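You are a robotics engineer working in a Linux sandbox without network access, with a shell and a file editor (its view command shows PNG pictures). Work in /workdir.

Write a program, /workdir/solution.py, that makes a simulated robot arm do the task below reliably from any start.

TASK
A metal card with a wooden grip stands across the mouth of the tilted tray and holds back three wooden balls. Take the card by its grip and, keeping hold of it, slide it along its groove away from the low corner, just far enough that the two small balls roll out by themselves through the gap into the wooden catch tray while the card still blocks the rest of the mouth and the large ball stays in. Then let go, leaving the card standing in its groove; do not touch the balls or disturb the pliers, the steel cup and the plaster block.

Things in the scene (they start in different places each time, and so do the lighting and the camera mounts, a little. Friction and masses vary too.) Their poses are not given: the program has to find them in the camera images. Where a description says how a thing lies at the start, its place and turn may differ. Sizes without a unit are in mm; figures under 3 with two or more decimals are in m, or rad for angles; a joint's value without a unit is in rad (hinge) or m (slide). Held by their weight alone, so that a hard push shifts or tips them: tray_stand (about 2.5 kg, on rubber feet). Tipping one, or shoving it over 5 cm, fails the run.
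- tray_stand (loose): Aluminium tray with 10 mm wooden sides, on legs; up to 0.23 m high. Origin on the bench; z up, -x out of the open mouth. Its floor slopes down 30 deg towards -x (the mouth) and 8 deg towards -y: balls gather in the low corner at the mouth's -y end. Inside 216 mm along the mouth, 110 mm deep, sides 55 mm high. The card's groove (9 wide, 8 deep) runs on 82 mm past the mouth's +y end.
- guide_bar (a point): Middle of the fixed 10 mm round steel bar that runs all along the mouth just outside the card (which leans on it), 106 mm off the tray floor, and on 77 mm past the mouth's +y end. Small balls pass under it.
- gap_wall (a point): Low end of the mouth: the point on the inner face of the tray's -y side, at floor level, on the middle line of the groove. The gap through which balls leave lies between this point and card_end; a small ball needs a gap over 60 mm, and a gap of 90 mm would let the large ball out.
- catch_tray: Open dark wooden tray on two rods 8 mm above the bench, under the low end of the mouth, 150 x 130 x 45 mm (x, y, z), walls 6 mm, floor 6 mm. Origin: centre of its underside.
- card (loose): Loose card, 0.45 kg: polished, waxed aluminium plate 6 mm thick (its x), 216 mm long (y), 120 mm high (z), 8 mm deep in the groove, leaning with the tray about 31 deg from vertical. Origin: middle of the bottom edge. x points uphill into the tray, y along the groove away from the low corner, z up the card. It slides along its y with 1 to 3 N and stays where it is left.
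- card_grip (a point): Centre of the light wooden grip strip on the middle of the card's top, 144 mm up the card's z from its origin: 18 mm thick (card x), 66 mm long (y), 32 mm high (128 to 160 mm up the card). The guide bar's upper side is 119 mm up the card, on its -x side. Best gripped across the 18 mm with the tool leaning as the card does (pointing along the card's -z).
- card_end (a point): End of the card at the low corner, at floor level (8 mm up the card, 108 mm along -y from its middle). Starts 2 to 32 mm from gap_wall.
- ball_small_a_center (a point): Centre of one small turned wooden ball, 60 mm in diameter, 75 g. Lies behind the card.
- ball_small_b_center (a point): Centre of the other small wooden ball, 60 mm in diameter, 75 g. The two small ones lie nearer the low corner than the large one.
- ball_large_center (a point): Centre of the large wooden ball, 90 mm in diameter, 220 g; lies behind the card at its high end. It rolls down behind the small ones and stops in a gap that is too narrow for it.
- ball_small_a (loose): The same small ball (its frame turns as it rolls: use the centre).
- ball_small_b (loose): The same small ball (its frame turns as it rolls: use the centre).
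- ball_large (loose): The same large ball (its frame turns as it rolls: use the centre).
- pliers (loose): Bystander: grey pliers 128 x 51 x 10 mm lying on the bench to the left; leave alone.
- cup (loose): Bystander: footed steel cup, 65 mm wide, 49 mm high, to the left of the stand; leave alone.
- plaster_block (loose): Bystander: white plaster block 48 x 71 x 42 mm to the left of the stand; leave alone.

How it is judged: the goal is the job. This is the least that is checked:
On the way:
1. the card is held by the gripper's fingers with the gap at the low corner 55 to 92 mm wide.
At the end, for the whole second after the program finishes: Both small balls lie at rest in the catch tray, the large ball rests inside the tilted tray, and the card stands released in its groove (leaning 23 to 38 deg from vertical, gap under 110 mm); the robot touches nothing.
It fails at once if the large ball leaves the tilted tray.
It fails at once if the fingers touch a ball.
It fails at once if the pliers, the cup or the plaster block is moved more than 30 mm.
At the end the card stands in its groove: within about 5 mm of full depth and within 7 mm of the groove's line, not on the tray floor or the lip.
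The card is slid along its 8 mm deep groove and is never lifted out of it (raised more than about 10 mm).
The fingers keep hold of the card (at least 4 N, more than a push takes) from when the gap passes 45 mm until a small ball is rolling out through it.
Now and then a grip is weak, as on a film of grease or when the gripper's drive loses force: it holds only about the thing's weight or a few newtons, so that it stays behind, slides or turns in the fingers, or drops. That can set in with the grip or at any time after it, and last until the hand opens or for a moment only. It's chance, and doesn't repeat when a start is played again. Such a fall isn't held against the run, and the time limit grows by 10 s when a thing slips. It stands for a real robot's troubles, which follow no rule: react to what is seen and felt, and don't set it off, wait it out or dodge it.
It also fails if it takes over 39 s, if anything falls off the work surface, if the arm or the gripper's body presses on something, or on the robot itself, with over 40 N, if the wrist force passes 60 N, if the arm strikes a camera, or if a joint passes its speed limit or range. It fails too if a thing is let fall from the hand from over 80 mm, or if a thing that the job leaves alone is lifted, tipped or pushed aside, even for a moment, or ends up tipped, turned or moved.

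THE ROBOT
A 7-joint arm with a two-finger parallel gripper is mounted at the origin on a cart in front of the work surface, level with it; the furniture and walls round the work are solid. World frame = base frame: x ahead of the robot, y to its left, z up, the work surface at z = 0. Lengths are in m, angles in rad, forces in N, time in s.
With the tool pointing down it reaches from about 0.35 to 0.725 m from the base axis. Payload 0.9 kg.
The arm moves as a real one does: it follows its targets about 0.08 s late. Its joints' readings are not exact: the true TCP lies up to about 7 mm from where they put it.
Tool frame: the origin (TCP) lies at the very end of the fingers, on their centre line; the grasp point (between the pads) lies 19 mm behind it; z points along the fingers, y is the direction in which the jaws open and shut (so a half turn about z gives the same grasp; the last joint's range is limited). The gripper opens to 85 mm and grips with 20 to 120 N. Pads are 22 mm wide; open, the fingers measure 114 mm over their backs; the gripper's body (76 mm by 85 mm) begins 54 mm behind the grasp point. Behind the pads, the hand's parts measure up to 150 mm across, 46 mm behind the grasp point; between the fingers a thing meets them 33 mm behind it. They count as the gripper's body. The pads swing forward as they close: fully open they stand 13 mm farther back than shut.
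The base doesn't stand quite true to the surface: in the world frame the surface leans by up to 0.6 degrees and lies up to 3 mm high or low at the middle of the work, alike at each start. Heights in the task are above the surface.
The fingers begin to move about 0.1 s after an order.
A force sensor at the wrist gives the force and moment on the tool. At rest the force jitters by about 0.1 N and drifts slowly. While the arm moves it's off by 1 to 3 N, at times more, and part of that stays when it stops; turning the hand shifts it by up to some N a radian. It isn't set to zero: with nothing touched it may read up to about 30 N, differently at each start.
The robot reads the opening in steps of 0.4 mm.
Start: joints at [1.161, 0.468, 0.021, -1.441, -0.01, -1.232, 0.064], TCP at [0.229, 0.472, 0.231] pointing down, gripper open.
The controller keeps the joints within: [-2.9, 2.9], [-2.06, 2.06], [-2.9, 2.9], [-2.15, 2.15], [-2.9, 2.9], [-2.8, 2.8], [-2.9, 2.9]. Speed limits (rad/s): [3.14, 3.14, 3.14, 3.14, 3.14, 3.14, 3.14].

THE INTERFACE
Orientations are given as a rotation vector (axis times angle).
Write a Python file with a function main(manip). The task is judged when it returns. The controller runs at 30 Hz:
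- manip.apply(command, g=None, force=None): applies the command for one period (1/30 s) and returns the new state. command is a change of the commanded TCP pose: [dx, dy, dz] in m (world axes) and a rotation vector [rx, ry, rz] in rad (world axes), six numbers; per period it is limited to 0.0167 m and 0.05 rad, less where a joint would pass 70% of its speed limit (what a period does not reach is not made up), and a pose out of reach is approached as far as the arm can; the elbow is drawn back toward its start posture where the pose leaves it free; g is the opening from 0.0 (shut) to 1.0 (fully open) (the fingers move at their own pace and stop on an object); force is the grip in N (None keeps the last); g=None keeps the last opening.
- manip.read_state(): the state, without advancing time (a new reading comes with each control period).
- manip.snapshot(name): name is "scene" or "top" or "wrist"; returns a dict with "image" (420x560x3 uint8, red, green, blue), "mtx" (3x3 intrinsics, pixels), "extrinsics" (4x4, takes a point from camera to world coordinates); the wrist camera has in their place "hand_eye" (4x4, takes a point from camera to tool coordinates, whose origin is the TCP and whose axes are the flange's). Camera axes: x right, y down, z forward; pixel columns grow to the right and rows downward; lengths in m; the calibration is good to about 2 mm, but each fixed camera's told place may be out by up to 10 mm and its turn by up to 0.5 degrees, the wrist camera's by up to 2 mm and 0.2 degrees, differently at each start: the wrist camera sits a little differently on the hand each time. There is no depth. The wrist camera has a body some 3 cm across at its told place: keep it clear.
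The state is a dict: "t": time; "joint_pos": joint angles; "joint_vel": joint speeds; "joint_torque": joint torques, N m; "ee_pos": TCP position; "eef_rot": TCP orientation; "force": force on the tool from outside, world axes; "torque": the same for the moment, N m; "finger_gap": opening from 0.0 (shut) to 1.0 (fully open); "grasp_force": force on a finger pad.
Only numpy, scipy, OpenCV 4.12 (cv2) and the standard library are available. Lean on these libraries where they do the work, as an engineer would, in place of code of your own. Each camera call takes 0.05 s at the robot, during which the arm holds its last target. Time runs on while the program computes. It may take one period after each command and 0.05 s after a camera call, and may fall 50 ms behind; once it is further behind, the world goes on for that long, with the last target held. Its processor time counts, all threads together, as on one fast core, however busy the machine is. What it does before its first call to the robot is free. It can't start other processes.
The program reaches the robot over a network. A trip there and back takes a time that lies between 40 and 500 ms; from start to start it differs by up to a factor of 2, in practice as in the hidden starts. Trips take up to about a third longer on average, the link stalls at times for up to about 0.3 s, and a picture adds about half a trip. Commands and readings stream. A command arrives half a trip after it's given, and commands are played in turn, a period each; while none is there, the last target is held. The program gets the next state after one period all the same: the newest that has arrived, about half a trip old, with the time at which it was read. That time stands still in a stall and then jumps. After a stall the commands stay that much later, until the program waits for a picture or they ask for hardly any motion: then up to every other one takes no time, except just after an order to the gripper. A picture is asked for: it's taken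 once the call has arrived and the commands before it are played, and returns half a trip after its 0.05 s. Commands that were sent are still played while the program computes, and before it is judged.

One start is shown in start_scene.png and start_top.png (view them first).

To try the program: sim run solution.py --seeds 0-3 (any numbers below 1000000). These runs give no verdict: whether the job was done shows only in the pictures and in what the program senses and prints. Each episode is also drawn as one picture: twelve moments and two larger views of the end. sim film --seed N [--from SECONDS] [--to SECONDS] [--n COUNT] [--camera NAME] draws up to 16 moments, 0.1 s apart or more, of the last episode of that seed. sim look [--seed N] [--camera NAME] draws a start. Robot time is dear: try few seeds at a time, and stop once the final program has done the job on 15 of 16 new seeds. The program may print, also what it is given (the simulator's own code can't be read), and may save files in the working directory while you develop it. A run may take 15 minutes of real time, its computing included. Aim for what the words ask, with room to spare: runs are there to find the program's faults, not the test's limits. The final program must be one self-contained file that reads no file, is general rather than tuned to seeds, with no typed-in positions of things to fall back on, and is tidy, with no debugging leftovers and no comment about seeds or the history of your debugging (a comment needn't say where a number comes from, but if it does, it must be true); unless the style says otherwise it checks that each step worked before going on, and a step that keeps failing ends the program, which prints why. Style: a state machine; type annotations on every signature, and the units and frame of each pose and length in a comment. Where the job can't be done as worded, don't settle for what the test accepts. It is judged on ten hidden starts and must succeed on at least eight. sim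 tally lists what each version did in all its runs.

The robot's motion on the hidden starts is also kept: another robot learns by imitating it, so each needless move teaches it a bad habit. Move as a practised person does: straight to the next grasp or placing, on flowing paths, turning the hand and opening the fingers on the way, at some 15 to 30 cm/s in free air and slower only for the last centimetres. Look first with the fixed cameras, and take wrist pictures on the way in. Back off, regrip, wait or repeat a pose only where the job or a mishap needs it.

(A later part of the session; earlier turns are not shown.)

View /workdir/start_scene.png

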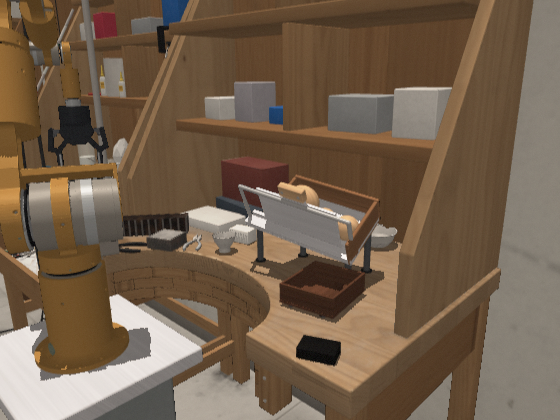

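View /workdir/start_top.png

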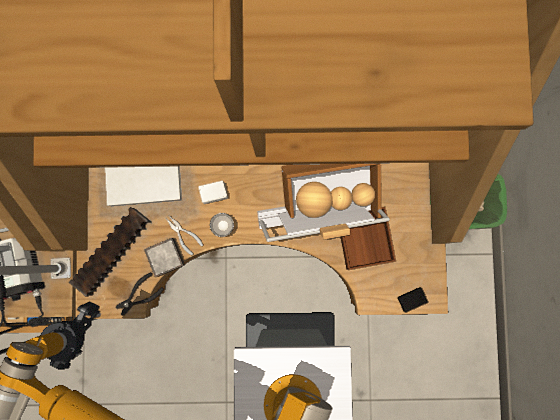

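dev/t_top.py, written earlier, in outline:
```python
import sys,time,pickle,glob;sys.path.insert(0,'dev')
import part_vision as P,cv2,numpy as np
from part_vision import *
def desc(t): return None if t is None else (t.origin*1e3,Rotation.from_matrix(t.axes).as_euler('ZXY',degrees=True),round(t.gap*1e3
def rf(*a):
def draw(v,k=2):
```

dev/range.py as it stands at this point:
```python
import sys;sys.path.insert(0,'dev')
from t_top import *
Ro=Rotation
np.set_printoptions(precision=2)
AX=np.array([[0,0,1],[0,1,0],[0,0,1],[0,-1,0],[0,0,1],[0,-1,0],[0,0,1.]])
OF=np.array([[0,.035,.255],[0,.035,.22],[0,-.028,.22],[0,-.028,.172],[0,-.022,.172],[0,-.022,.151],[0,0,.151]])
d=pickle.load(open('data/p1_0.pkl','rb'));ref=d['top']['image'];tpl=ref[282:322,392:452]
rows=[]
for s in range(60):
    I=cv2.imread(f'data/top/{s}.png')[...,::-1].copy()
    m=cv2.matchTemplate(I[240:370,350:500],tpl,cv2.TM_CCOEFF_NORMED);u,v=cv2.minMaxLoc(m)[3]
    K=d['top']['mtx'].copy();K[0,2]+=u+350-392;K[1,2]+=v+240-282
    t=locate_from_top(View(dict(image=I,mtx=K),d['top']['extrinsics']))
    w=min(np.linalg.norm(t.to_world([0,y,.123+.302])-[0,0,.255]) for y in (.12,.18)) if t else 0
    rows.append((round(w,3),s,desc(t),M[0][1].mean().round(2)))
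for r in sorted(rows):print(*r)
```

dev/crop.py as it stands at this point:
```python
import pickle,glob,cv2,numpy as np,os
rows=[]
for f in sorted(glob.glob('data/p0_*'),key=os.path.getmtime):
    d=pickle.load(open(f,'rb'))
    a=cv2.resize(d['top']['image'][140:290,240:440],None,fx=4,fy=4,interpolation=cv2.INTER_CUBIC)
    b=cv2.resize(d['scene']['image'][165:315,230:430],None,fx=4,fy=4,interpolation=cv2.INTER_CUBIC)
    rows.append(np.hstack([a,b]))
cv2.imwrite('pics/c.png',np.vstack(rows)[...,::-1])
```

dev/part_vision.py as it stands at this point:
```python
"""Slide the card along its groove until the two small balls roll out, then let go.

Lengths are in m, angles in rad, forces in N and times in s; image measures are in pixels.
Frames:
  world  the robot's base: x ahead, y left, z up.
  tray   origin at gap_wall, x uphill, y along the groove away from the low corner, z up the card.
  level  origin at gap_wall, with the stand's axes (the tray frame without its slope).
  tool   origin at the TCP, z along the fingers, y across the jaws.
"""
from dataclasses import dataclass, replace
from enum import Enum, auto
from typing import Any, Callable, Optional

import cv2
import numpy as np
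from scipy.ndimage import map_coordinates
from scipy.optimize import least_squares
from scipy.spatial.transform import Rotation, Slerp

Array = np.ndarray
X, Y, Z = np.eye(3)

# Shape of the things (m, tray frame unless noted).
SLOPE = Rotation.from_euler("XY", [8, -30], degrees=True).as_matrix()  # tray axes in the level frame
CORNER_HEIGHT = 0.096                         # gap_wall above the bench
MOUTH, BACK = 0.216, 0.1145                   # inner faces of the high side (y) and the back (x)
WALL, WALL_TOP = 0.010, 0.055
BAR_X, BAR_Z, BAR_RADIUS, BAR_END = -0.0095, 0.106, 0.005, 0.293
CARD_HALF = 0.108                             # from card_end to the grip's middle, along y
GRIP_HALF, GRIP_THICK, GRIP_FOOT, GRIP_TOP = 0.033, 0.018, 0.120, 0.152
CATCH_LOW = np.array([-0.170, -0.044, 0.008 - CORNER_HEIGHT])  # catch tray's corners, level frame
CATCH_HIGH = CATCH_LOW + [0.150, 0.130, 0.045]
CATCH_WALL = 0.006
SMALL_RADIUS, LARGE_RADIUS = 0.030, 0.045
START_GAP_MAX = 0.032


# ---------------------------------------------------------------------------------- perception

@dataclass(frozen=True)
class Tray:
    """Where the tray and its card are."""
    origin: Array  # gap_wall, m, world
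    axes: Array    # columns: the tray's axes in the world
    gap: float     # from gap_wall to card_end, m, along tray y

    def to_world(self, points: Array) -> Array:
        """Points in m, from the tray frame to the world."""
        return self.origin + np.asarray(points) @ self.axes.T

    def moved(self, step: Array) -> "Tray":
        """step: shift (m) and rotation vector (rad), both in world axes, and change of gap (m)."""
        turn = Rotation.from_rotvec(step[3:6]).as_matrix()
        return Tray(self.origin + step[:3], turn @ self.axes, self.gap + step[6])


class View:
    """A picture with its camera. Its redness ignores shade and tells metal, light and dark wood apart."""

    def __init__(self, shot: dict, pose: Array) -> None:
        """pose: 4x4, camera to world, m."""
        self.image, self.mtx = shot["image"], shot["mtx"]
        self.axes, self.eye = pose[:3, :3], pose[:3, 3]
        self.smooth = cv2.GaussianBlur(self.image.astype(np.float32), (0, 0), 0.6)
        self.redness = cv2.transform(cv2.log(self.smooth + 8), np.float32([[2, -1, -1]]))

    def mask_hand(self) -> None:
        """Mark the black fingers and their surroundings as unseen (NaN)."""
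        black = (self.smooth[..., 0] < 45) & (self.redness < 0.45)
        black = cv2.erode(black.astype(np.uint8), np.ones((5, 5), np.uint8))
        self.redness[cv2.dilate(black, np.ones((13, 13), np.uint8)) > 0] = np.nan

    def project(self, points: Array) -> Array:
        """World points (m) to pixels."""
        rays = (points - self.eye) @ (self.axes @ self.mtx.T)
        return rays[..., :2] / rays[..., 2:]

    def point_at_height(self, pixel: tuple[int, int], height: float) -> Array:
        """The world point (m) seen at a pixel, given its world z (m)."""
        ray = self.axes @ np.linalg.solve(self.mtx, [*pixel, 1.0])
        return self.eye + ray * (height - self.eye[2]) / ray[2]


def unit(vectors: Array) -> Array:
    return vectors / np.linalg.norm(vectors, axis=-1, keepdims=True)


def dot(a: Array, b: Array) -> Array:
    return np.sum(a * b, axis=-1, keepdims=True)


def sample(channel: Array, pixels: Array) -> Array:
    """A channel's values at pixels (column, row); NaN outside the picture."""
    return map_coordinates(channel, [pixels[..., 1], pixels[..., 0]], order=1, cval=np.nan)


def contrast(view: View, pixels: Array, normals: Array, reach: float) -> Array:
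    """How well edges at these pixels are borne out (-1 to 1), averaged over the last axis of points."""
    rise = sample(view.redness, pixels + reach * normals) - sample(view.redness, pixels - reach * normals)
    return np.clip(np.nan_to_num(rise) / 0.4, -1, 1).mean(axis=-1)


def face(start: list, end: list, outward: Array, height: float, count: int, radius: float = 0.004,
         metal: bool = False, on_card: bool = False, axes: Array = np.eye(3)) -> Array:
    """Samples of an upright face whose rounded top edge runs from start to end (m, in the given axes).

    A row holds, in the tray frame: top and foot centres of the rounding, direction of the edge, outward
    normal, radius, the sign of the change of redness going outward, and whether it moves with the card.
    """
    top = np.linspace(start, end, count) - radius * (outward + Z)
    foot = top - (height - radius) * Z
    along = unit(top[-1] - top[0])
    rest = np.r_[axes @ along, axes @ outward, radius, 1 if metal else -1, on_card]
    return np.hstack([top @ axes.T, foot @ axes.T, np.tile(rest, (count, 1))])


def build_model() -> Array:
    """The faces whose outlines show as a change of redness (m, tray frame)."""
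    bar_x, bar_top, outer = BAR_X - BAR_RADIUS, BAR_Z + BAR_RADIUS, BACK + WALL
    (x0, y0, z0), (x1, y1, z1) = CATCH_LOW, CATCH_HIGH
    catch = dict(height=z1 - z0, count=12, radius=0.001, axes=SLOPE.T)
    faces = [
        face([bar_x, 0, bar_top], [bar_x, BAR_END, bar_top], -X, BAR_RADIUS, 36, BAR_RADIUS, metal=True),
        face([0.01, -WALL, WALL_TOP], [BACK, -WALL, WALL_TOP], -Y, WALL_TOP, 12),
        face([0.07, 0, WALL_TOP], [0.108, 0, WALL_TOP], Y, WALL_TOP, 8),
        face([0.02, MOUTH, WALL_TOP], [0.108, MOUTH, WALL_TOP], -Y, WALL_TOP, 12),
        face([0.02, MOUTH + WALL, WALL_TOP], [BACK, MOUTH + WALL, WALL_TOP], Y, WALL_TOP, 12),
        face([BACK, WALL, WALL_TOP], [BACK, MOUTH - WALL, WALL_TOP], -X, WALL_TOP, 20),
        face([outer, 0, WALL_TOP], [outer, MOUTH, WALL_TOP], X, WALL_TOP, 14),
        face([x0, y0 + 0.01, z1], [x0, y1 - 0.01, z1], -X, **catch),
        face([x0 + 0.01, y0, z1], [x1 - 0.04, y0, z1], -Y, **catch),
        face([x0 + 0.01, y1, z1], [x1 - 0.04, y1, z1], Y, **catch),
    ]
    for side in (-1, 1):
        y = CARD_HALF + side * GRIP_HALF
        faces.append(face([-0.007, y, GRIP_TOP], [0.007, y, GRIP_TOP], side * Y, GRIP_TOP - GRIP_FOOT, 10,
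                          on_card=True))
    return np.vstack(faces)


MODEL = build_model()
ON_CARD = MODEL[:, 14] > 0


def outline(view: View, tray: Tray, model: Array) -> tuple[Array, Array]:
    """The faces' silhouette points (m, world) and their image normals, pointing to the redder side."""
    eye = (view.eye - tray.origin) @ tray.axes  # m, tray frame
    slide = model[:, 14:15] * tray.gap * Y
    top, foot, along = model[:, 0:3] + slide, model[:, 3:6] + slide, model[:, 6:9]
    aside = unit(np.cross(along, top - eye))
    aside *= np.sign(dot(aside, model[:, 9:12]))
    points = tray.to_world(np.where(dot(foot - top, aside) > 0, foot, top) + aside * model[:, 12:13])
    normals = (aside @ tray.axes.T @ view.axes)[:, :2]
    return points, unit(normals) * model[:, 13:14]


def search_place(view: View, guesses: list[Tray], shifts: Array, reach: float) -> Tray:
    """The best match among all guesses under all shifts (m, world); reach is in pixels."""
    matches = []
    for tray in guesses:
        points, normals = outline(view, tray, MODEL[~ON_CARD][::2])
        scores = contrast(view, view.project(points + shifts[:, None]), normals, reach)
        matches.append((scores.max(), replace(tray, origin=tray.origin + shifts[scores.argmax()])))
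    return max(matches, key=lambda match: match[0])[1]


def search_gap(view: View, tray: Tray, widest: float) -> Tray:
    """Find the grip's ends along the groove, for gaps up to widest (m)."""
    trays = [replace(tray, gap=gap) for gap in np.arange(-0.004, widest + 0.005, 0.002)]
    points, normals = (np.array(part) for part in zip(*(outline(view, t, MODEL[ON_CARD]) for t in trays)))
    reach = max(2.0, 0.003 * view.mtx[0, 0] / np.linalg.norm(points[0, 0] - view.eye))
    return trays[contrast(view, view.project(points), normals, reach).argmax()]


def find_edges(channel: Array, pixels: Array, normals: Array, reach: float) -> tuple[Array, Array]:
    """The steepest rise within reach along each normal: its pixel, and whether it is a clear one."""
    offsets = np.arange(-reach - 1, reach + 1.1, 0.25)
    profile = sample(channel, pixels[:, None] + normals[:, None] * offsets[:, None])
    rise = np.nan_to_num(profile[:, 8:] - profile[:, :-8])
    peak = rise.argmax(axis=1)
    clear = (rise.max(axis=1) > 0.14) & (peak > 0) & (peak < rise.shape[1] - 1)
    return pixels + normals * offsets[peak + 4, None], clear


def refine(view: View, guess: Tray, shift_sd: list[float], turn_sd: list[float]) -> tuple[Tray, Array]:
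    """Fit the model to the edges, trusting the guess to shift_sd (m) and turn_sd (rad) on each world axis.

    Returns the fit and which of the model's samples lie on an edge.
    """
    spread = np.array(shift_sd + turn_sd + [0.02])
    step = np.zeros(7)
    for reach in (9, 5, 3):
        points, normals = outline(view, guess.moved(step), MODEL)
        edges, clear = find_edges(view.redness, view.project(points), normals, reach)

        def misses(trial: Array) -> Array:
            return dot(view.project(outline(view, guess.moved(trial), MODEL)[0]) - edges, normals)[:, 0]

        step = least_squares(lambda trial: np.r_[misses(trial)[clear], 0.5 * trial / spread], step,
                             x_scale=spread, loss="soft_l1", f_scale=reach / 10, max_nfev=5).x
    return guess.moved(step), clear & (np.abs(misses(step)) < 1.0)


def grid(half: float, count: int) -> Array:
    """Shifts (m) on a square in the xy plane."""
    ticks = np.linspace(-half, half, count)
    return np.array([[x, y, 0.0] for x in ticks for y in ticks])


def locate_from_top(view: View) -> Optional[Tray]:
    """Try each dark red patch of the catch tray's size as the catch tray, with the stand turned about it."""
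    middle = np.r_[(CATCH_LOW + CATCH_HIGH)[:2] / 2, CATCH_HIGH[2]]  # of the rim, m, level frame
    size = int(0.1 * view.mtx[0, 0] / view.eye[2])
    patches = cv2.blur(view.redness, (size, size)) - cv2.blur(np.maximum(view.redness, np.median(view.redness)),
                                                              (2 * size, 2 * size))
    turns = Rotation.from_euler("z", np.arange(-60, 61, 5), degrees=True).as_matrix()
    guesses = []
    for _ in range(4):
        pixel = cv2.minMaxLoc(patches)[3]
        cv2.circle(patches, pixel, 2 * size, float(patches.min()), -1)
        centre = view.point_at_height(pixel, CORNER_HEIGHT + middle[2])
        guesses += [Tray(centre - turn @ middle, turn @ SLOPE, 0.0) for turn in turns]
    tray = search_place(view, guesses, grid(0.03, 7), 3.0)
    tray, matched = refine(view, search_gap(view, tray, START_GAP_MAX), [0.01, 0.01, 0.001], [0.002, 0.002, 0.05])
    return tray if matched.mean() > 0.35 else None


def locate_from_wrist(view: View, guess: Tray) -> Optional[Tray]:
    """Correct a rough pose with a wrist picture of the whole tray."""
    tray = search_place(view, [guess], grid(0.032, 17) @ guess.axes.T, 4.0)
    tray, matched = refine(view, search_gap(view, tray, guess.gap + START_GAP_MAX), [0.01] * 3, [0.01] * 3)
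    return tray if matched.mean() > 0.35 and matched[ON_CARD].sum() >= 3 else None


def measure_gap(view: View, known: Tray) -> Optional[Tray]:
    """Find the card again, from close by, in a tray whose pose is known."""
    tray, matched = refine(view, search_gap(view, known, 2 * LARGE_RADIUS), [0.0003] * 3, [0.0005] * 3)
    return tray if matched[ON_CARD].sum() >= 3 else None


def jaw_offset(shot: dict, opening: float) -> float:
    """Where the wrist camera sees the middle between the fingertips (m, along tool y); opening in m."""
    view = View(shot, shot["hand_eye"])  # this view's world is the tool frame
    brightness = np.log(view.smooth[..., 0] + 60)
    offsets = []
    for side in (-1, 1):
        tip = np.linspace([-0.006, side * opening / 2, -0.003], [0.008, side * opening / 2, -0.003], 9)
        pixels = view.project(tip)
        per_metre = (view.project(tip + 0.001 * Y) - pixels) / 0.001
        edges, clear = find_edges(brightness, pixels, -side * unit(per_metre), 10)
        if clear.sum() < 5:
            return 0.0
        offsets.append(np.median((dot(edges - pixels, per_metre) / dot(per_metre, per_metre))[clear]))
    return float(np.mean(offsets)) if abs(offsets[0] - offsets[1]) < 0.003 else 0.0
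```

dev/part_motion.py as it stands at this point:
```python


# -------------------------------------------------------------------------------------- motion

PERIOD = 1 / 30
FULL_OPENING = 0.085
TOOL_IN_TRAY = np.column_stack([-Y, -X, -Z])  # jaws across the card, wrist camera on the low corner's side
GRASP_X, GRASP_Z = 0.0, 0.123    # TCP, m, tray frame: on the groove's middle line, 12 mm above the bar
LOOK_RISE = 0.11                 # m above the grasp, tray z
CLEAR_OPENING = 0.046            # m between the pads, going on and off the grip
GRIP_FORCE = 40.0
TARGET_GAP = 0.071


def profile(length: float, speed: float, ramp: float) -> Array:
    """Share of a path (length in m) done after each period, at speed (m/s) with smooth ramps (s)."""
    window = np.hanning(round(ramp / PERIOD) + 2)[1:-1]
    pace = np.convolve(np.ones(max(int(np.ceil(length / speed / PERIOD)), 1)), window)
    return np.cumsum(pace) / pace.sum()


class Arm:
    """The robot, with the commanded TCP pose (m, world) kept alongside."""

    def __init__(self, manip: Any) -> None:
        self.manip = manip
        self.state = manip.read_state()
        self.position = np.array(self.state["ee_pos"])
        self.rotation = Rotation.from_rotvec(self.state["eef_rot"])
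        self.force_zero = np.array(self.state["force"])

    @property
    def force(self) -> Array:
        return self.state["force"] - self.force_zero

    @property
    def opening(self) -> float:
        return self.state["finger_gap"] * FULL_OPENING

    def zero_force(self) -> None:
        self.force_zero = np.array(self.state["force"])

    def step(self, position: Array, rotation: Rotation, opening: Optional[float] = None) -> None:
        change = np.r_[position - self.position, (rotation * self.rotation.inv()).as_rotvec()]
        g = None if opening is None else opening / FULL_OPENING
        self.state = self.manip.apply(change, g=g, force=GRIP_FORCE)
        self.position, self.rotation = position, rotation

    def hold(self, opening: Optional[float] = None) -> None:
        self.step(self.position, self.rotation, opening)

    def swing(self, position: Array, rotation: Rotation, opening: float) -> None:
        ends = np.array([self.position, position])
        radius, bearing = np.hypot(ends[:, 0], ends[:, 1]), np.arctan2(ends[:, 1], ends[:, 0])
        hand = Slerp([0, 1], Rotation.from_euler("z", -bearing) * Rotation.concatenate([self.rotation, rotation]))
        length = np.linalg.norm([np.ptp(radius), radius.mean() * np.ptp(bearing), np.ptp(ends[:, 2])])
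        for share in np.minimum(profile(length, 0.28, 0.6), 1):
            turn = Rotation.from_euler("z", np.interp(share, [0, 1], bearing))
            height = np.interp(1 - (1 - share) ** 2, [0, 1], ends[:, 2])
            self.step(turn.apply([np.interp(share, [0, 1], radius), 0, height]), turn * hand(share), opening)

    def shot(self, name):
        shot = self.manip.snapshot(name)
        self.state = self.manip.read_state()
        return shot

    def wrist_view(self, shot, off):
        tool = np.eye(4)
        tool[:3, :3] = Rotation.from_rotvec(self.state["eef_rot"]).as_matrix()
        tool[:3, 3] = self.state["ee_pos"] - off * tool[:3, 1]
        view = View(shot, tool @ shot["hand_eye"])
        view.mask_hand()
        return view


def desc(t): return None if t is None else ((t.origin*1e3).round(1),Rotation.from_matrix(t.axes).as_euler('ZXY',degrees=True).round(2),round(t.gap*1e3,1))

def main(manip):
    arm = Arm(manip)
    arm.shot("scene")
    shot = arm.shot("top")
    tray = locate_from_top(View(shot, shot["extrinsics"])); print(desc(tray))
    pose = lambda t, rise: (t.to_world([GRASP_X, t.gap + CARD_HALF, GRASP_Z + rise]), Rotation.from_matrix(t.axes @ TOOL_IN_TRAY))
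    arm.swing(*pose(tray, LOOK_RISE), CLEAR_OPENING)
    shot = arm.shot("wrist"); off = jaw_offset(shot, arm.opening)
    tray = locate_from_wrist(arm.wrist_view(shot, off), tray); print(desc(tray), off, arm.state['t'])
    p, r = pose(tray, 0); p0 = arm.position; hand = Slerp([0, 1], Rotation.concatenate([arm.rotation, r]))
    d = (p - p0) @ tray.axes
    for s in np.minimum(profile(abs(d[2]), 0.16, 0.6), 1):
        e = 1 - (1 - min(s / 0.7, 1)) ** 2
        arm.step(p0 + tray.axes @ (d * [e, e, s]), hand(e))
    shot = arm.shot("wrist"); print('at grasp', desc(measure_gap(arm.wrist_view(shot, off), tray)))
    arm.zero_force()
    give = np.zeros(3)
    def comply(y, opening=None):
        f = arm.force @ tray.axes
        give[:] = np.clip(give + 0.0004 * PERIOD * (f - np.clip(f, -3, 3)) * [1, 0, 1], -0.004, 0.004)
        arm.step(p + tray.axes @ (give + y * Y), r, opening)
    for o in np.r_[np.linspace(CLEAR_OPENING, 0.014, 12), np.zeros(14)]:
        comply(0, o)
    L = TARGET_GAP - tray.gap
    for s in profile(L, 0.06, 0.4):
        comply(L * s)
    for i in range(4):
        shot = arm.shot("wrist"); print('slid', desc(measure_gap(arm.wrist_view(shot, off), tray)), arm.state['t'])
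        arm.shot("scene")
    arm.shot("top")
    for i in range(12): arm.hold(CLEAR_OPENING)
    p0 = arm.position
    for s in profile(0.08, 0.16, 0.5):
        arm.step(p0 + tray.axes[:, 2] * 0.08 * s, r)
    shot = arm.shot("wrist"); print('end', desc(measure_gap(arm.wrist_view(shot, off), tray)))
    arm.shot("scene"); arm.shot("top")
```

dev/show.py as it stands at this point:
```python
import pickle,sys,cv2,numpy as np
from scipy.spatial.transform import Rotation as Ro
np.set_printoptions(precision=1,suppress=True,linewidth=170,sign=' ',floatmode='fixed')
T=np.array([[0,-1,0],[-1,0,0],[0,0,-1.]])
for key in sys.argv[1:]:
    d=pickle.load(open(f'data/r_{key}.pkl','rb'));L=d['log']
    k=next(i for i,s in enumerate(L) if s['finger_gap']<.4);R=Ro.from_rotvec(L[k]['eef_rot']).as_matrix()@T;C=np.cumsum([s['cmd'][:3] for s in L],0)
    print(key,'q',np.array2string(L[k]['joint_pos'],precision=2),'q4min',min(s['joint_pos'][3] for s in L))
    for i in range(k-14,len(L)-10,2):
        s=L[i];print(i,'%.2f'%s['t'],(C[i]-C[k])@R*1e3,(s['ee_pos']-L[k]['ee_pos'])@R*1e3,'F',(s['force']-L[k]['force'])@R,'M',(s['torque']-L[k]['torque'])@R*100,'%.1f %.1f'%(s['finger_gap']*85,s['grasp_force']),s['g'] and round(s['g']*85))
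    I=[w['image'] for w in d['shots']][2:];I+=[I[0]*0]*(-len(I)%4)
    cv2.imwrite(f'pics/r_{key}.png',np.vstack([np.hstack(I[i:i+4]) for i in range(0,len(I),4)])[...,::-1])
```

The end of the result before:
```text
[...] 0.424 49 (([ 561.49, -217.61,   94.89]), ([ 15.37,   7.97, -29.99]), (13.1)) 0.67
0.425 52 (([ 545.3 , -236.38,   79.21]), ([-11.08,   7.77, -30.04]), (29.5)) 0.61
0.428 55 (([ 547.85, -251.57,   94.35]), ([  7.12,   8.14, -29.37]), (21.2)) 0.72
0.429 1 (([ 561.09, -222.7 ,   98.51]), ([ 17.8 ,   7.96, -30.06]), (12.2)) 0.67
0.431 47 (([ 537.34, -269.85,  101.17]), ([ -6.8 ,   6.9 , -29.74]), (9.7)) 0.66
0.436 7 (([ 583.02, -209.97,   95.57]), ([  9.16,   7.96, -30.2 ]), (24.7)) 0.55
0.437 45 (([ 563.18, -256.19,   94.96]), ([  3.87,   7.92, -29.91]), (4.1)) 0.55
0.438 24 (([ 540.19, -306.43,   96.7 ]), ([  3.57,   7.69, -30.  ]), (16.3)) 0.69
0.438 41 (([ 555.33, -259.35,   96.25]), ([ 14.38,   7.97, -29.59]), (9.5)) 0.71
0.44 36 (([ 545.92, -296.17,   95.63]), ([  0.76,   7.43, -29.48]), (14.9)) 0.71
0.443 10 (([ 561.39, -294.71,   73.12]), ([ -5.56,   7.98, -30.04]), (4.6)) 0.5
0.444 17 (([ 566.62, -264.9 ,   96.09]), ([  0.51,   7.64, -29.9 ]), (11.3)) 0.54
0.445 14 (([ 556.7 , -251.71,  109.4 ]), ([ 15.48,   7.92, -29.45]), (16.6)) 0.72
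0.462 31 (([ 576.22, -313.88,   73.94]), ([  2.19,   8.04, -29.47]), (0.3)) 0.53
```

```bash
cd /workdir; python3 - <<'E'
import sys;sys.path.insert(0,'dev')
from t_top import *
O=[]
for s in (20,25,59):
    I=cv2.imread(f'data/top/{s}.png');v=View(dict(image=I[...,::-1].copy(),mtx=0),np.eye(4))
    O.append(np.vstack([I,np.repeat(np.clip(v.redness*120+20,0,255).astype(np.uint8)[...,None],3,2)]))
cv2.imwrite('pics/c.png',np.hstack(O))
E
```

View /workdir/pics/c.png

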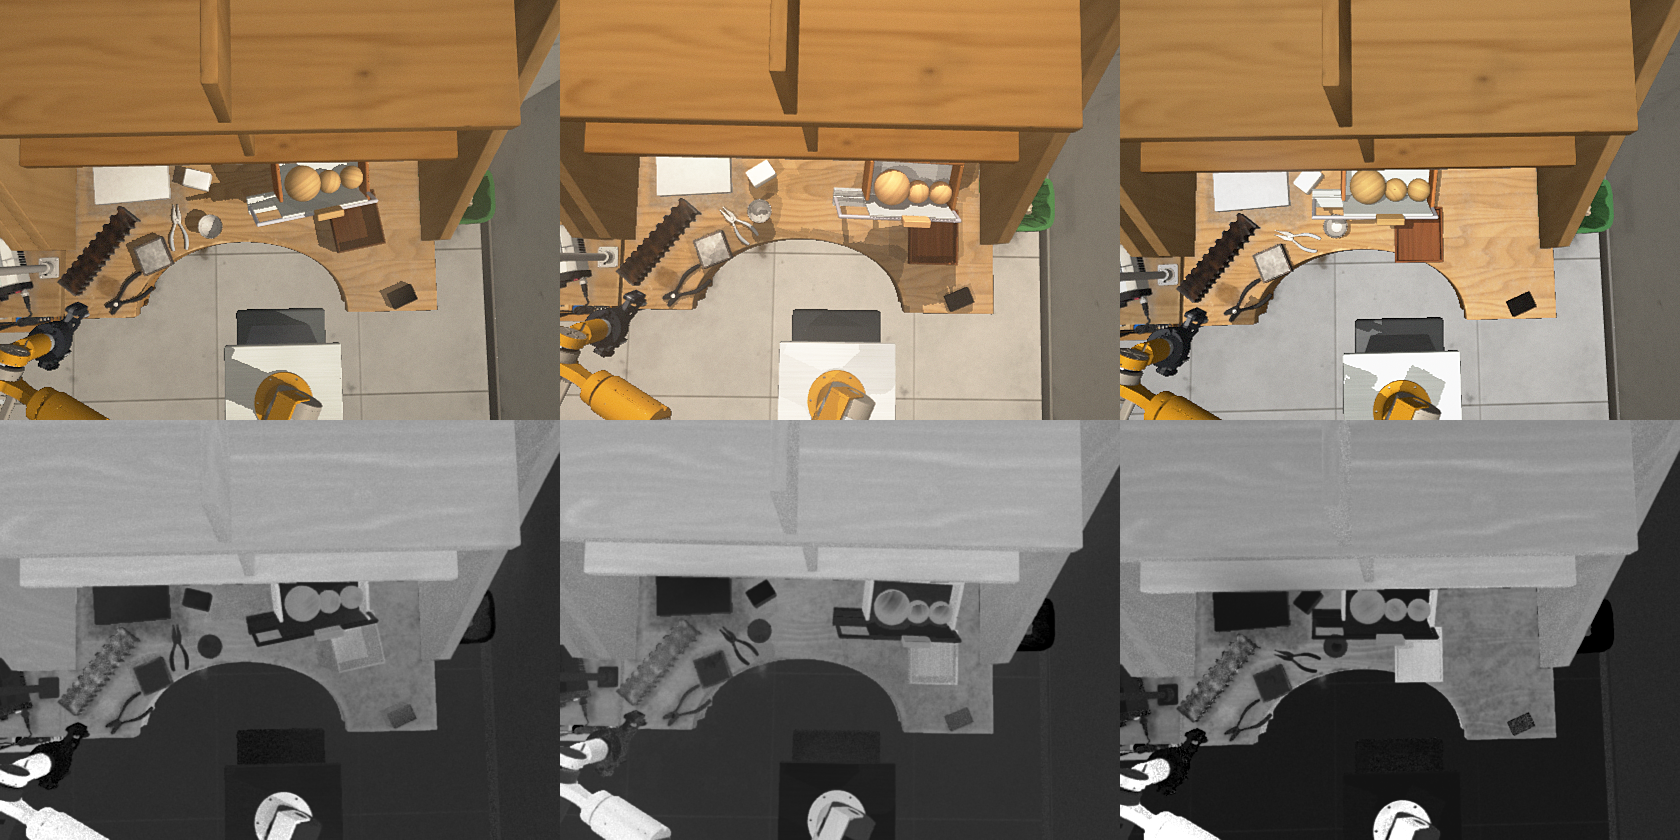

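```bash
cd /workdir; python3 - <<'E'
s=open('dev/part_vision.py').read()
def R(a,b):
    global s
    assert a in s,a
    s=s.replace(a,b)
a=s.index("    for reach in (9, 5, 3):");b=s.index("def grid(")
s=s[:a]+'''    for reach in (9, 6, 4, 3, 2):
        points, normals = outline(view, guess.moved(step), MODEL)
        edges, clear = find_edges(view.redness, view.project(points), normals, reach)

        def misses(trial: Array) -> Array:
            return dot(view.project(outline(view, guess.moved(trial), MODEL)[0]) - edges, normals)[:, 0]

        weights = clear / np.hypot(1, 3 * misses(step) / reach)
        step = least_squares(lambda trial: np.r_[weights * misses(trial), trial / spread], step,
                             x_scale=spread, method="lm", xtol=1e-2, ftol=1e-2).x
    return guess.moved(step), clear & (np.abs(misses(step)) < 1.5)


'''+s[b:]
a=s.index("def locate_from_top(");b=s.index("    tray = search_place(view, guesses")
s=s[:a]+'''def locate_from_top(view: View) -> Optional[Tray]:
    """Correlate the model's outline with the whole picture at each heading, then fit the best match."""
    half_size = cv2.pyrDown(np.clip(view.redness, 0, 1.2))
    middle = view.mtx[:2, 2]
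    guesses = []
    for turn in Rotation.from_euler("z", np.arange(-60, 61, 5), degrees=True).as_matrix():
        tray = Tray(view.point_at_height(middle, CORNER_HEIGHT), turn @ SLOPE, 0.0)
        points, normals = outline(view, tray, MODEL[~ON_CARD])
        cells = np.round((view.project(points) + np.multiply.outer([3, -3], normals)) / 2).astype(int)
        corner = cells.min(axis=(0, 1))
        columns, rows = (cells - corner).T
        template = np.zeros((rows.max() + 1, columns.max() + 1), np.float32)
        np.add.at(template, (rows, columns), [1, -1])
        peak = cv2.minMaxLoc(cv2.matchTemplate(half_size, template, cv2.TM_CCORR))[3]
        guesses.append(replace(tray, origin=view.point_at_height(middle + 2 * (peak - corner), CORNER_HEIGHT)))
'''+s[b:]
R("grid(0.03, 7)","grid(0.032, 9)")
R("pixel: tuple[int, int]","pixel: Array")
R("SMALL_RADIUS, LARGE_RADIUS = 0.030, 0.045","LARGE_RADIUS = 0.045")
R('''opening in m."""
    view =''','''opening in m.

    This is the sideways error of the camera's told place; it is taken as nil if the tips aren't clear.
    """
    view =''')
s+='''

def small_balls_gone(view: View, tray: Tray) -> bool:
    """Whether the row of balls behind the card has shrunk to the large ball alone, in the low corner."""
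    along = np.arange(0.05, 0.14, 0.002)  # m, tray y

    def redness_along(x: float, z: float) -> Array:
        return sample(view.redness, view.project(tray.to_world([x, 0, z] + along[:, None] * Y)))

    wood = redness_along(0.05, LARGE_RADIUS) > np.nanpercentile(redness_along(BAR_X, BAR_Z), 25) + 0.25
    return bool(wood.any() and abs(along[wood].max() - 2 * LARGE_RADIUS) < 0.012)


def catch_tray_patch(view: View, tray: Tray) -> Array:
    """The smoothed pixels that show the catch tray and any ball in it."""
    box = list(product(*zip(CATCH_LOW, CATCH_HIGH + 0.025 * Z)))  # m, level frame
    hull = cv2.convexHull(view.project(tray.to_world(box @ SLOPE)).astype(np.int32))
    inside = cv2.fillConvexPoly(np.zeros(view.redness.shape, np.uint8), hull, 1)
    return view.smooth[inside > 0].mean(axis=1)
'''
R("CATCH_WALL = 0.006\n","")
R("from typing","from itertools import product\nfrom typing")
R('self.image, self.mtx = shot["image"], shot["mtx"]\n        self.axes, self.eye = pose[:3, :3], pose[:3, 3]','self.mtx, self.axes, self.eye = shot["mtx"], pose[:3, :3], pose[:3, 3]')
R("self.image.astype",'shot["image"].astype')
s+='''

# -------------------------------------------------------------------------------------- motion

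PERIOD = 1 / 30
FULL_OPENING = 0.085  # m between the pads


def profile(length: float, speed: float, ramp: float) -> Array:
    """The share of a path (length in m) done after each period, at speed (m/s) with smooth ramps (s)."""
    window = np.hanning(round(ramp / PERIOD) + 2)[1:-1]
    done = np.cumsum(np.convolve(np.ones(int(length / speed / PERIOD) + 1), window))
    return done / done[-1]


def early(share: float) -> float:
    """A share that runs ahead of the given one and comes smoothly to rest at 70 % of it."""
    return 1 - (1 - min(share / 0.7, 1)) ** 2


class Arm:
    """The robot, with its commanded TCP pose (m, world) kept alongside."""

    def __init__(self, manip: Any) -> None:
        self.manip = manip
        self.state = manip.read_state()
        self.camera_offset = 0.0  # m, along tool y: see jaw_offset
        self.adopt_pose()
        self.zero_force()

    def adopt_pose(self) -> None:
        self.position = np.array(self.state["ee_pos"])
        self.rotation = Rotation.from_rotvec(self.state["eef_rot"])

    def zero_force(self) -> None:
        self.force_zero = np.array(self.state["force"])

    @property
    def time(self) -> float:
        return self.state["t"]

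    @property
    def force(self) -> Array:
        """The force on the tool since it was last zeroed, N, world."""
        return self.state["force"] - self.force_zero

    @property
    def opening(self) -> float:
        """m between the pads."""
        return self.state["finger_gap"] * FULL_OPENING

    def step(self, position: Array, rotation: Rotation, opening: Optional[float] = None,
             squeeze: Optional[float] = None) -> None:
        """Command a TCP pose (m, world), an opening (m) and a grip force (N) for one period."""
        change = np.r_[position - self.position, (rotation * self.rotation.inv()).as_rotvec()]
        self.state = self.manip.apply(change, g=None if opening is None else opening / FULL_OPENING, force=squeeze)
        self.position, self.rotation = position, rotation

    def hold(self, opening: Optional[float] = None, squeeze: Optional[float] = None) -> None:
        """Keep the pose for one period, with an opening (m) and a grip force (N)."""
        self.step(self.position, self.rotation, opening, squeeze)

    def shift(self, offset: Array, speed: float) -> None:
        """Move in a straight line by offset (m, world) at speed (m/s)."""
        start = self.position
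        for share in profile(np.linalg.norm(offset), speed, 0.4):
            self.step(start + share * offset, self.rotation)

    def swing(self, position: Array, rotation: Rotation, opening: float) -> None:
        """Sweep round the base to a TCP pose (m, world), rising early and setting the opening (m)."""
        ends = np.array([self.position, position])
        radius, bearing = np.hypot(ends[:, 0], ends[:, 1]), np.arctan2(ends[:, 1], ends[:, 0])
        hand = Slerp([0, 1], Rotation.from_euler("z", -bearing) * Rotation.concatenate([self.rotation, rotation]))
        length = np.linalg.norm([np.ptp(radius), radius.mean() * np.ptp(bearing), np.ptp(ends[:, 2])])
        for share in profile(length, 0.26, 0.6):
            turn = Rotation.from_euler("z", np.interp(share, [0, 1], bearing))
            height = np.interp(early(share), [0, 1], ends[:, 2])
            self.step(turn.apply([np.interp(share, [0, 1], radius), 0, height]), turn * hand(share), opening)

    def snapshot(self, name: str) -> dict:
        shot = self.manip.snapshot(name)
        self.state = self.manip.read_state()
        return shot

    def fixed_view(self, name: str) -> View:
        shot = self.snapshot(name)
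        return View(shot, shot["extrinsics"])

    def wrist_view(self, calibrate: bool = False) -> View:
        """A wrist picture taken at rest; calibrate first checks the camera's place against the open fingers."""
        shot = self.snapshot("wrist")
        if calibrate:
            self.camera_offset = jaw_offset(shot, self.opening)
        tool = np.eye(4)  # tool to world, m
        tool[:3, :3] = Rotation.from_rotvec(self.state["eef_rot"]).as_matrix()
        tool[:3, 3] = self.state["ee_pos"] - self.camera_offset * tool[:3, 1]
        view = View(shot, tool @ shot["hand_eye"])
        view.mask_hand()
        return view


# ------------------------------------------------------------------------------- state machine

TOOL_IN_TRAY = np.column_stack([-Y, -X, -Z])  # jaws across the card, wrist camera towards the low corner
GRASP_X, GRASP_Z = -0.001, 0.123  # TCP, m, tray frame: in the card's plane, 12 mm above the guide bar
LOOK_RISE = 0.11                  # m above the grasp along tray z: the wrist camera sees the whole tray
CLEAR_RISE = 0.07                 # m above the grasp along tray z: the fingers are well clear of the grip
CLEAR_OPENING = 0.046             # m between the pads when going on and off the grip
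POSE_TOLERANCE = 0.005            # m between the commanded and the read TCP
TARGET_GAP = 0.071                # m along tray y: lets a 60 mm ball pass freely, far short of the 90 mm one
GAP_TOLERANCE = 0.004             # m along tray y
SQUEEZE, FIRM_SQUEEZE = 25.0, 60.0
BUMP_FORCE, JAM_FORCE = 10.0, 28.0
RETRIES = 3


class Phase(Enum):
    SURVEY = auto()
    APPROACH = auto()
    SIGHT = auto()
    DESCEND = auto()
    GRASP = auto()
    SLIDE = auto()
    WATCH = auto()
    REGRIP = auto()
    RELEASE = auto()
    VERIFY = auto()
    DONE = auto()


class Failure(Exception):
    """A step can't be made to work."""


class Job:
    """Each phase is a method that does its step, checks it and returns the next phase."""

    def __init__(self, manip: Any) -> None:
        self.arm = Arm(manip)
        self.tray: Optional[Tray] = None
        self.target_gap = TARGET_GAP  # m, tray y
        self.squeeze = SQUEEZE
        self.mishaps: Counter[str] = Counter()

    def run(self) -> None:
        steps: dict[Phase, Callable[[], Phase]] = {
            Phase.SURVEY: self.survey, Phase.APPROACH: self.approach, Phase.SIGHT: self.sight,
            Phase.DESCEND: self.descend, Phase.GRASP: self.grasp, Phase.SLIDE: self.slide,
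            Phase.WATCH: self.watch, Phase.REGRIP: self.regrip, Phase.RELEASE: self.release,
            Phase.VERIFY: self.verify,
        }
        phase = Phase.SURVEY
        try:
            while phase is not Phase.DONE:
                phase = steps[phase]()
        except Failure as failure:
            print(f"Giving up in {phase.name}: {failure}")
            self.open_fingers()

    def retry(self, reason: str, phase: Phase) -> Phase:
        """Go on with the given phase after a mishap, unless the same one keeps happening."""
        self.mishaps[reason] += 1
        if self.mishaps[reason] > RETRIES:
            raise Failure(reason)
        print(f"{self.arm.time:.1f} s: {reason}; next {phase.name}")
        return phase

    def hand_pose(self, gap: float, rise: float) -> tuple[Array, Rotation]:
        """The TCP pose (m, world) rise (m, tray z) above the grasp of a card at the given gap (m, tray y)."""
        position = self.tray.to_world([GRASP_X, gap + CARD_HALF, GRASP_Z + rise])
        return position, Rotation.from_matrix(self.tray.axes @ TOOL_IN_TRAY)

    def holding(self) -> bool:
        return abs(self.arm.opening - GRIP_THICK) < 0.004 and self.arm.state["grasp_force"] > SQUEEZE / 2

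    def open_fingers(self) -> bool:
        """Open to CLEAR_OPENING; True as soon as the pads are off the grip."""
        deadline = self.arm.time + 2.0
        while self.arm.time < deadline:
            self.arm.hold(CLEAR_OPENING)
            if self.arm.opening > GRIP_THICK + 0.008:
                return True
        return False

    def survey(self) -> Phase:
        self.tray = locate_from_top(self.arm.fixed_view("top"))
        if self.tray is None:
            return self.retry("the top camera doesn't show the tray", Phase.SURVEY)
        return Phase.APPROACH

    def approach(self) -> Phase:
        self.arm.swing(*self.hand_pose(min(self.tray.gap, START_GAP_MAX), LOOK_RISE), CLEAR_OPENING)
        return Phase.SIGHT

    def sight(self) -> Phase:
        tray = locate_from_wrist(self.arm.wrist_view(calibrate=True), self.tray)
        if np.linalg.norm(self.arm.state["ee_pos"] - self.arm.position) > POSE_TOLERANCE:
            self.arm.adopt_pose()
        if tray is None:
            return self.retry("the wrist camera doesn't show the tray and the grip", Phase.SIGHT)
        self.tray = tray
        print(f"{self.arm.time:.1f} s: card found, gap {1000 * tray.gap:.0f} mm")
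        return Phase.DESCEND

    def descend(self) -> Phase:
        """Go down along the card, lining up with the grip before the fingertips reach it."""
        arm, axes = self.arm, self.tray.axes
        position, rotation = self.hand_pose(self.tray.gap, 0.0)
        start, hand = arm.position, Slerp([0, 1], Rotation.concatenate([arm.rotation, rotation]))
        way = (position - start) @ axes  # m, tray axes
        arm.zero_force()
        for share in profile(np.linalg.norm(way), 0.17, 0.6):
            arm.step(start + axes @ (way * [early(share), early(share), share]), hand(early(share)))
            if np.linalg.norm(arm.force) > BUMP_FORCE:
                arm.shift(-share * way[2] * axes[:, 2], 0.17)
                return self.retry("the hand met something on the way down", Phase.SIGHT)
        return Phase.GRASP

    def grasp(self) -> Phase:
        arm = self.arm
        self.squeeze = SQUEEZE
        deadline = arm.time + 2.0
        while arm.time < deadline:
            arm.hold(0.0, self.squeeze)
            if self.holding():
                return Phase.SLIDE
            if arm.opening > GRIP_THICK + 0.012:
                arm.zero_force()
            elif arm.opening < GRIP_THICK + 0.002:
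                deadline = min(deadline, arm.time + 0.4)
        return self.retry("the fingers didn't close firmly on the grip", Phase.REGRIP)

    def slide(self) -> Phase:
        """Draw the card along the groove, giving way across it so that it stays seated and doesn't bind."""
        arm, axes = self.arm, self.tray.axes
        start, travel = arm.position, self.target_gap - self.tray.gap  # m, world; m, tray y
        give = np.zeros(3)  # m, tray axes
        for share in profile(abs(travel), 0.06, 0.4):
            force = arm.force @ axes
            excess = force - np.clip(force, [-4, -np.inf, -2], [2, np.inf, 5])
            give = np.clip(give + 0.0004 * PERIOD * excess, -0.003, 0.003)
            arm.step(start + axes @ (give + share * travel * Y), arm.rotation, 0.0, self.squeeze)
            if np.linalg.norm(arm.force) > JAM_FORCE:
                return self.retry("the card jams", Phase.REGRIP)
            if not self.holding():
                break
        return Phase.WATCH

    def watch(self) -> Phase:
        """Still holding, check that the card has come along and that both small balls leave."""
        arm = self.arm
        deadline = arm.time + 2.5
        while arm.time < deadline:
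            view = arm.wrist_view()
            gap = measure_gap(view, self.tray)
            if gap is not None:
                self.tray = replace(self.tray, gap=gap)
            if small_balls_gone(view, self.tray):
                return Phase.RELEASE
            if gap is None:
                return self.retry("the grip isn't seen between the fingers", Phase.REGRIP)
            if gap < self.target_gap - GAP_TOLERANCE:
                return self.after_slip()
        self.target_gap = min(self.target_gap + GAP_TOLERANCE, TARGET_GAP + 2 * GAP_TOLERANCE)
        return self.retry("the small balls haven't both left", Phase.SLIDE)

    def after_slip(self) -> Phase:
        """Squeeze harder and draw on while the pads are still well on the grip; otherwise grip anew."""
        grip = self.hand_pose(self.tray.gap, 0.0)[0]
        lag = (self.arm.position - grip) @ self.tray.axes[:, 1]  # m, tray y
        if self.holding() and self.squeeze < FIRM_SQUEEZE and lag < GRIP_HALF - 0.006:
            self.squeeze = FIRM_SQUEEZE
            return self.retry("the card stayed behind", Phase.SLIDE)
        return self.retry("the grip doesn't hold", Phase.REGRIP)

    def regrip(self) -> Phase:
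        """Let go, see where the card stands, and move the open fingers along it to the grip's middle."""
        arm = self.arm
        if not self.open_fingers():
            return self.retry("the fingers don't open", Phase.REGRIP)
        gap = measure_gap(arm.wrist_view(), self.tray)
        if gap is None:
            arm.shift(CLEAR_RISE * self.tray.axes[:, 2], 0.17)
            return self.retry("the grip isn't seen from close by", Phase.APPROACH)
        self.tray = replace(self.tray, gap=gap)
        offset = self.hand_pose(gap, 0.0)[0] - arm.position  # m, world
        if np.linalg.norm(offset) > 0.002:
            arm.shift(offset, 0.12)
        return Phase.GRASP

    def release(self) -> Phase:
        if not self.open_fingers():
            return self.retry("the fingers don't open", Phase.RELEASE)
        self.arm.shift(CLEAR_RISE * self.tray.axes[:, 2], 0.17)
        return Phase.VERIFY

    def verify(self) -> Phase:
        """See that the card and the large ball have stayed, and that nothing moves in the catch tray."""
        view = self.arm.wrist_view()
        gap = measure_gap(view, self.tray)
        if gap is None or not small_balls_gone(view, self.tray):
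            return self.retry("the card isn't seen standing with the large ball behind it", Phase.VERIFY)
        deadline = self.arm.time + 5.0
        patch = catch_tray_patch(self.arm.fixed_view("scene"), self.tray)
        while self.arm.time < deadline:
            before, patch = patch, catch_tray_patch(self.arm.fixed_view("scene"), self.tray)
            if np.count_nonzero(np.abs(patch - before) > 12) < 4:
                print(f"{self.arm.time:.1f} s: done, small balls out, card released at gap {1000 * gap:.0f} mm")
                return Phase.DONE
        raise Failure("the balls in the catch tray don't come to rest")


def main(manip: Any) -> None:
    Job(manip).run()
'''
R("from dataclasses","from collections import Counter\nfrom dataclasses")
R('''known: Tray) -> Optional[Tray]:
    """Find the card again, from close by, in a tray whose pose is known."""''','''known: Tray) -> Optional[float]:
    """The gap (m, tray y), from the grip's ends seen close by in a tray whose pose is known."""''')
R("    return tray if matched[ON_CARD].sum() >= 3 else None\n\n\ndef jaw","    return tray.gap if matched[ON_CARD].sum() >= 3 else None\n\n\ndef jaw")
open('solution.py','w').write(s)
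E
sed -i 's/part_vision/solution/g; s/sys.path.insert(0,.dev.)/sys.path[:0]=["dev","."]/; s/v.image/v.smooth.astype(np.uint8)/' dev/t_top.py
OMP_NUM_THREADS=1 python3 dev/t_top.py | sed 's/array//g;s/np.float64//g' | head -14;  OMP_NUM_THREADS=1 python3 dev/range.py | sed 's/array//g;s/np.float64//g'
cat > dev/replay.py <<'E'
import sys;sys.path.insert(0,'dev')
from t_top import *
O=[]
for key in sys.argv[1:]:
    d=pickle.load(open(f'data/r_{key}.pkl','rb'));S=d['shots'];w=next(w for w in S if w['name']=='top');t=locate_from_top(View(w,w['extrinsics']));print(key,desc(t),M[0][1].mean().round(2))
    W=[w for w in S if w['name']=='wrist'];off=jaw_offset(W[0],W[0]['state']['finger_gap']*.085)
    v=wview(W[0]);t=locate_from_wrist(v,t);print('     ',desc(t),M[0][1].mean().round(2),M[0][1][ON_CARD].sum(),'off %.2f'%(off*1e3));O.append(draw(v,1))
    o=[]
    for w in W[1:]:
        v=wview(w);g=measure_gap(v,t);o.append('%.1fs %s/%d/%d'%(w['state']['t'],g and round(g*1e3,1),M[0][1][ON_CARD].sum(),small_balls_gone(v,t)))
        if w is W[-2]:O.append(draw(v,1))
    Pp=[catch_tray_patch(View(w,w['extrinsics']),t) for w in S if w['name']=='scene']
    print('     ',*o,[(int((abs(a-b)>12).sum()),int(abs(a-b).max())) for a,b in zip(Pp,Pp[1:])])
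O+=[O[0]*0]*(-len(O)%4);cv2.imwrite('pics/c.png',np.vstack([np.hstack(O[i:i+4]) for i in range(0,len(O),4)])[...,::-1])
E
python3 dev/replay.py 26966 06615| sed 's/array//g;s/np.float64//g'
```

```text
(([ 510.8, -266.5,   96.1]), ([-11.3,   8. , -30. ]), (27.3)) 0.788235294117647 0.12163511699999996
   (([ 511.8, -267.4,   94.7]), ([-10.7,   7.7, -31.4]), (28.4)) 0.69 15 0.056 0.0
   (([ 510.6, -266.9,   96.1]), ([-10.5,   8.1, -31. ]), (28.7)) 0.64 9 0.056 0.0
   (([ 511.2, -267.3,   94.8]), ([-10.7,   7.8, -31.3]), (28.2)) 0.49 10 0.054 0.0
   (([ 509. , -265.7,   98.2]), ([-10.8,   7.7, -30.5]), (27.6)) 0.45 9 0.051 -0.37
   (([ 509.5, -267.7,   96. ]), ([-10.8,   7.8, -30.9]), (28.2)) 0.74 12 0.048 0.0
   (([ 510.4, -265.6,   98.6]), ([-10.3,   7.8, -30.9]), (27.6)) 0.41 9 0.052 0.0
(([ 553.9, -216.5,   95.6]), ([ 16.7,   8. , -30.1]), (11.9)) 0.7235294117647059 0.11295006799999996
   (([ 565. , -229.8,   92.7]), ([ 17.5,   7.6, -31.3]), (14.6)) 0.75 18 0.056 0.0
   (([ 563.8, -230.5,   94.7]), ([ 17.2,   7.6, -30.8]), (15.2)) 0.66 12 0.055 -1.64
   (([ 564.7, -229.9,   93.8]), ([ 17.3,   7.6, -30.9]), (14.3)) 0.54 11 0.05 -1.71
   (([ 562.8, -230.2,   97.1]), ([ 17. ,   7.2, -30.5]), (13.1)) 0.45 6 0.052 -2.0
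   (([ 563.2, -229.9,   95.8]), ([ 17. ,   7.5, -30.8]), (13.0)) 0.69 9 0.055 0.0
   (([ 562.3, -230.2,   97.5]), ([ 17.3,   7.3, -30.7]), (13.6)) 0.41 9 0.056 0.0
0 31 None 0.28
0.363 18 (([ 469.47, -222.23,   95.5 ]), ([ -6.18,   8.01, -30.02]), (4.7)) 0.79
0.366 54 (([ 486.51, -182.61,   95.39]), ([ -3.09,   8.02, -30.05]), (18.9)) 0.75
0.373 56 (([ 489.87, -232.33,   95.45]), ([  5.1 ,   8.02, -30.06]), (15.2)) 0.79
0.375 16 (([ 496.54, -207.39,   95.38]), ([ -1.06,   8.01, -30.05]), (1.2)) 0.84
0.383 48 (([ 493.64, -244.77,   95.48]), ([ 10.48,   8.03, -30.05]), (24.8)) 0.68
0.386 8 (([ 526.12, -182.68,   95.59]), ([ 12.92,   8.02, -29.99]), (10.2)) 0.81
0.39 2 (([ 511.86, -179.35,   95.21]), ([ -7.31,   8.  , -30.05]), (22.2)) 0.75
0.391 22 (([ 500.05, -259.23,   95.44]), ([  7.3 ,   8.02, -30.09]), (30.3)) 0.75
0.392 9 (([ 520.6 , -217.77,   95.77]), ([ 10.71,   8.  , -30.  ]), (27.2)) 0.76
0.392 57 (([ 503.82, -249.3 ,   96.43]), ([ -1.36,   7.96, -29.96]), (4.9)) 0.84
0.394 4 (([ 517.78, -230.69,   96.33]), ([  4.34,   7.98, -29.97]), (20.7)) 0.81
0.394 26 (([ 502.11, -257.75,   96.21]), ([  9.76,   7.98, -29.98]), (17.8)) 0.74
0.395 42 (([ 504.76, -257.79,   96.51]), ([  7.87,   7.96, -29.95]), (31.5)) 0.69
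0.398 12 (([ 516.82, -197.61,   95.29]), ([ -7.84,   8.  , -30.05]), (7.0)) 0.75
0.4 58 (([ 521.94, -241.2 ,   95.27]), ([  2.93,   8.02, -30.06]), (7.6)) 0.69
0.401 19 (([ 531.55, -146.73,   95.48]), ([ -8.61,   7.99, -30.04]), (22.4)) 0.62
0.405 50 (([ 522.33, -236.52,   95.2 ]), ([ -4.3 ,   8.02, -30.05]), (26.7)) 0.75
0.406 39 (([ 542.22, -164.27,   95.57]), ([ -1.48,   7.97, -30.02]), (24.7)) 0.66
0.408 43 (([ 524.19, -259.29,   95.28]), ([  2.16,   8.01, -30.05]), (2.4)) 0.78
0.41 46 (([ 545.16, -214.12,   96.4 ]), ([  7.44,   7.97, -29.94]), (4.9)) 0.78
0.41 59 (([558.  , -72.51,  95.54]), ([  0.58,   8.02, -30.04]), (3.4)) 0.53
0.411 6 (([ 542.78, -201.49,   95.36]), ([ -1.53,   8.02, -30.06]), (19.8)) 0.69
0.411 32 (([ 520.24, -272.59,   95.33]), ([ -1.78,   8.01, -30.06]), (29.2)) 0.76
0.413 0 (([ 510.88, -266.51,   96.09]), ([-11.27,   8.01, -30.02]), (27.4)) 0.81
0.413 13 (([ 546.33, -182.02,   96.04]), ([ -2.55,   7.95, -30.  ]), (29.9)) 0.64
0.413 23 (([ 539.15, -174.17,   95.33]), ([ -9.86,   7.99, -30.05]), (25.7)) 0.68
0.413 30 (([ 560.45, -186.86,   95.37]), ([ 13.1 ,   8.01, -30.03]), (17.2)) 0.73
0.413 53 (([ 550.48, -207.19,   96.45]), ([ 15.59,   7.93, -29.94]), (22.4)) 0.74
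0.414 5 (([ 510.29, -292.97,   95.15]), ([ -6.47,   8.02, -30.04]), (13.7)) 0.71
0.414 51 (([ 571.91, -151.77,   95.91]), ([ 16.91,   7.99, -30.01]), (2.6)) 0.7
0.418 11 (([ 525.32, -235.25,   96.4 ]), ([-11.04,   7.94, -29.95]), (29.2)) 0.76
0.418 27 (([ 576.71, -147.86,   95.55]), ([ 11.27,   8.  , -30.05]), (10.8)) 0.56
0.418 40 (([ 510.26, -289.13,   96.88]), ([-10.73,   7.94, -29.93]), (30.5)) 0.75
0.418 44 (([ 542.09, -231.21,   95.85]), ([ 17.95,   8.01, -30.02]), (24.4)) 0.77
0.42 21 (([ 531.61, -264.6 ,   95.23]), ([ -5.12,   8.02, -30.06]), (27.4)) 0.68
0.421 15 (([ 549.77, -165.35,   96.1 ]), ([ -9.79,   7.94, -29.94]), (7.0)) 0.65
0.422 3 (([ 530.07, -276.49,   95.67]), ([ 10.79,   7.99, -30.03]), (25.2)) 0.78
0.422 28 (([ 553.44, -150.13,   96.  ]), ([ -9.35,   7.95, -29.95]), (10.7)) 0.61
0.422 33 (([ 524.16, -291.46,   95.86]), ([ -3.15,   7.96, -30.03]), (12.5)) 0.74
0.422 38 (([ 568.76, -147.64,   96.31]), ([  2.3 ,   7.91, -29.94]), (18.9)) 0.64
0.423 29 (([ 519.27, -305.33,   95.62]), ([ -3.57,   7.99, -30.04]), (0.6)) 0.74
0.424 34 (([ 555.77, -235.33,   95.84]), ([  9.56,   8.  , -30.02]), (24.6)) 0.62
0.424 35 (([ 529.45, -268.57,   95.92]), ([ 16.17,   8.02, -30.01]), (-1.1)) 0.72
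0.424 49 (([ 561.22, -217.35,   95.84]), ([ 15.27,   8.02, -30.01]), (12.7)) 0.71
0.424 55 (([ 548.25, -251.36,   95.87]), ([  6.98,   8.02, -29.96]), (20.4)) 0.76
0.426 37 (([ 524.25, -298.92,   95.52]), ([  8.61,   8.02, -30.07]), (13.0)) 0.78
0.428 1 (([ 561.26, -222.93,   96.25]), ([ 17.83,   7.99, -30.  ]), (12.4)) 0.72
0.428 25 (([ 537.39, -281.95,   95.2 ]), ([ -1.76,   8.04, -30.05]), (5.8)) 0.75
0.43 47 (([ 538.36, -270.64,   96.47]), ([ -6.54,   7.94, -29.93]), (12.6)) 0.71
0.431 20 (([ 577.31, -204.39,   95.6 ]), ([ 11.98,   8.03, -30.05]), (16.2)) 0.54
0.432 52 (([ 544.64, -234.14,   95.52]), ([-10.88,   7.99, -30.05]), (28.9)) 0.62
0.436 41 (([ 555.85, -259.2 ,   96.21]), ([ 14.38,   7.99, -29.96]), (9.1)) 0.73
0.437 7 (([ 582.83, -209.89,   95.87]), ([  9.22,   8.  , -30.03]), (24.8)) 0.57
0.437 14 (([ 558.36, -253.11,   96.76]), ([ 15.5 ,   7.95, -29.94]), (16.7)) 0.72
0.437 45 (([ 563.25, -256.03,   95.86]), ([  3.91,   7.98, -29.99]), (3.7)) 0.6
0.439 24 (([ 540.19, -306.05,   96.27]), ([  3.58,   7.98, -30.  ]), (16.5)) 0.74
0.439 36 (([ 546.3 , -295.31,   96.26]), ([  0.76,   7.97, -29.95]), (15.4)) 0.71
0.444 17 (([ 566.66, -264.42,   96.12]), ([  0.57,   7.98, -29.98]), (11.5)) 0.56
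0.451 10 (([ 560.31, -291.31,   95.6 ]), ([ -5.37,   8.01, -30.06]), (4.4)) 0.51
26966 (([ 553.9, -216.5,   95.6]), ([ 16.7,   8. , -30.1]), (11.9)) 0.72
      (([ 567.3, -223.2,   96.6]), ([ 16.7,   7.7, -31. ]), (12.5)) 0.46 8 off -1.71
      5.2s 13.2/5/0 7.6s 71.1/10/0 7.9s 71.2/10/1 8.2s 71.3/10/1 8.5s 71.2/10/1 10.4s 71.6/11/1 [(1159, 150), (992, 102), (118, 45), (5, 16), (12, 30)]
06615 (([ 521.1, -182.9,   96.2]), ([ -8.9,   8. , -30. ]), (-6.7)) 0.73
      (([ 518.3, -178.6,   94.3]), ([ -9.1,   7.9, -30.9]), (22.2)) 0.53 10 off 0.00
      5.0s 22.0/7/0 7.3s 72.2/9/0 7.7s 72.2/9/1 8.0s 72.1/9/1 8.4s 72.1/9/1 10.4s 71.0/12/1 [(1210, 147), (461, 95), (43, 32), (14, 21), (302, 100)]
```

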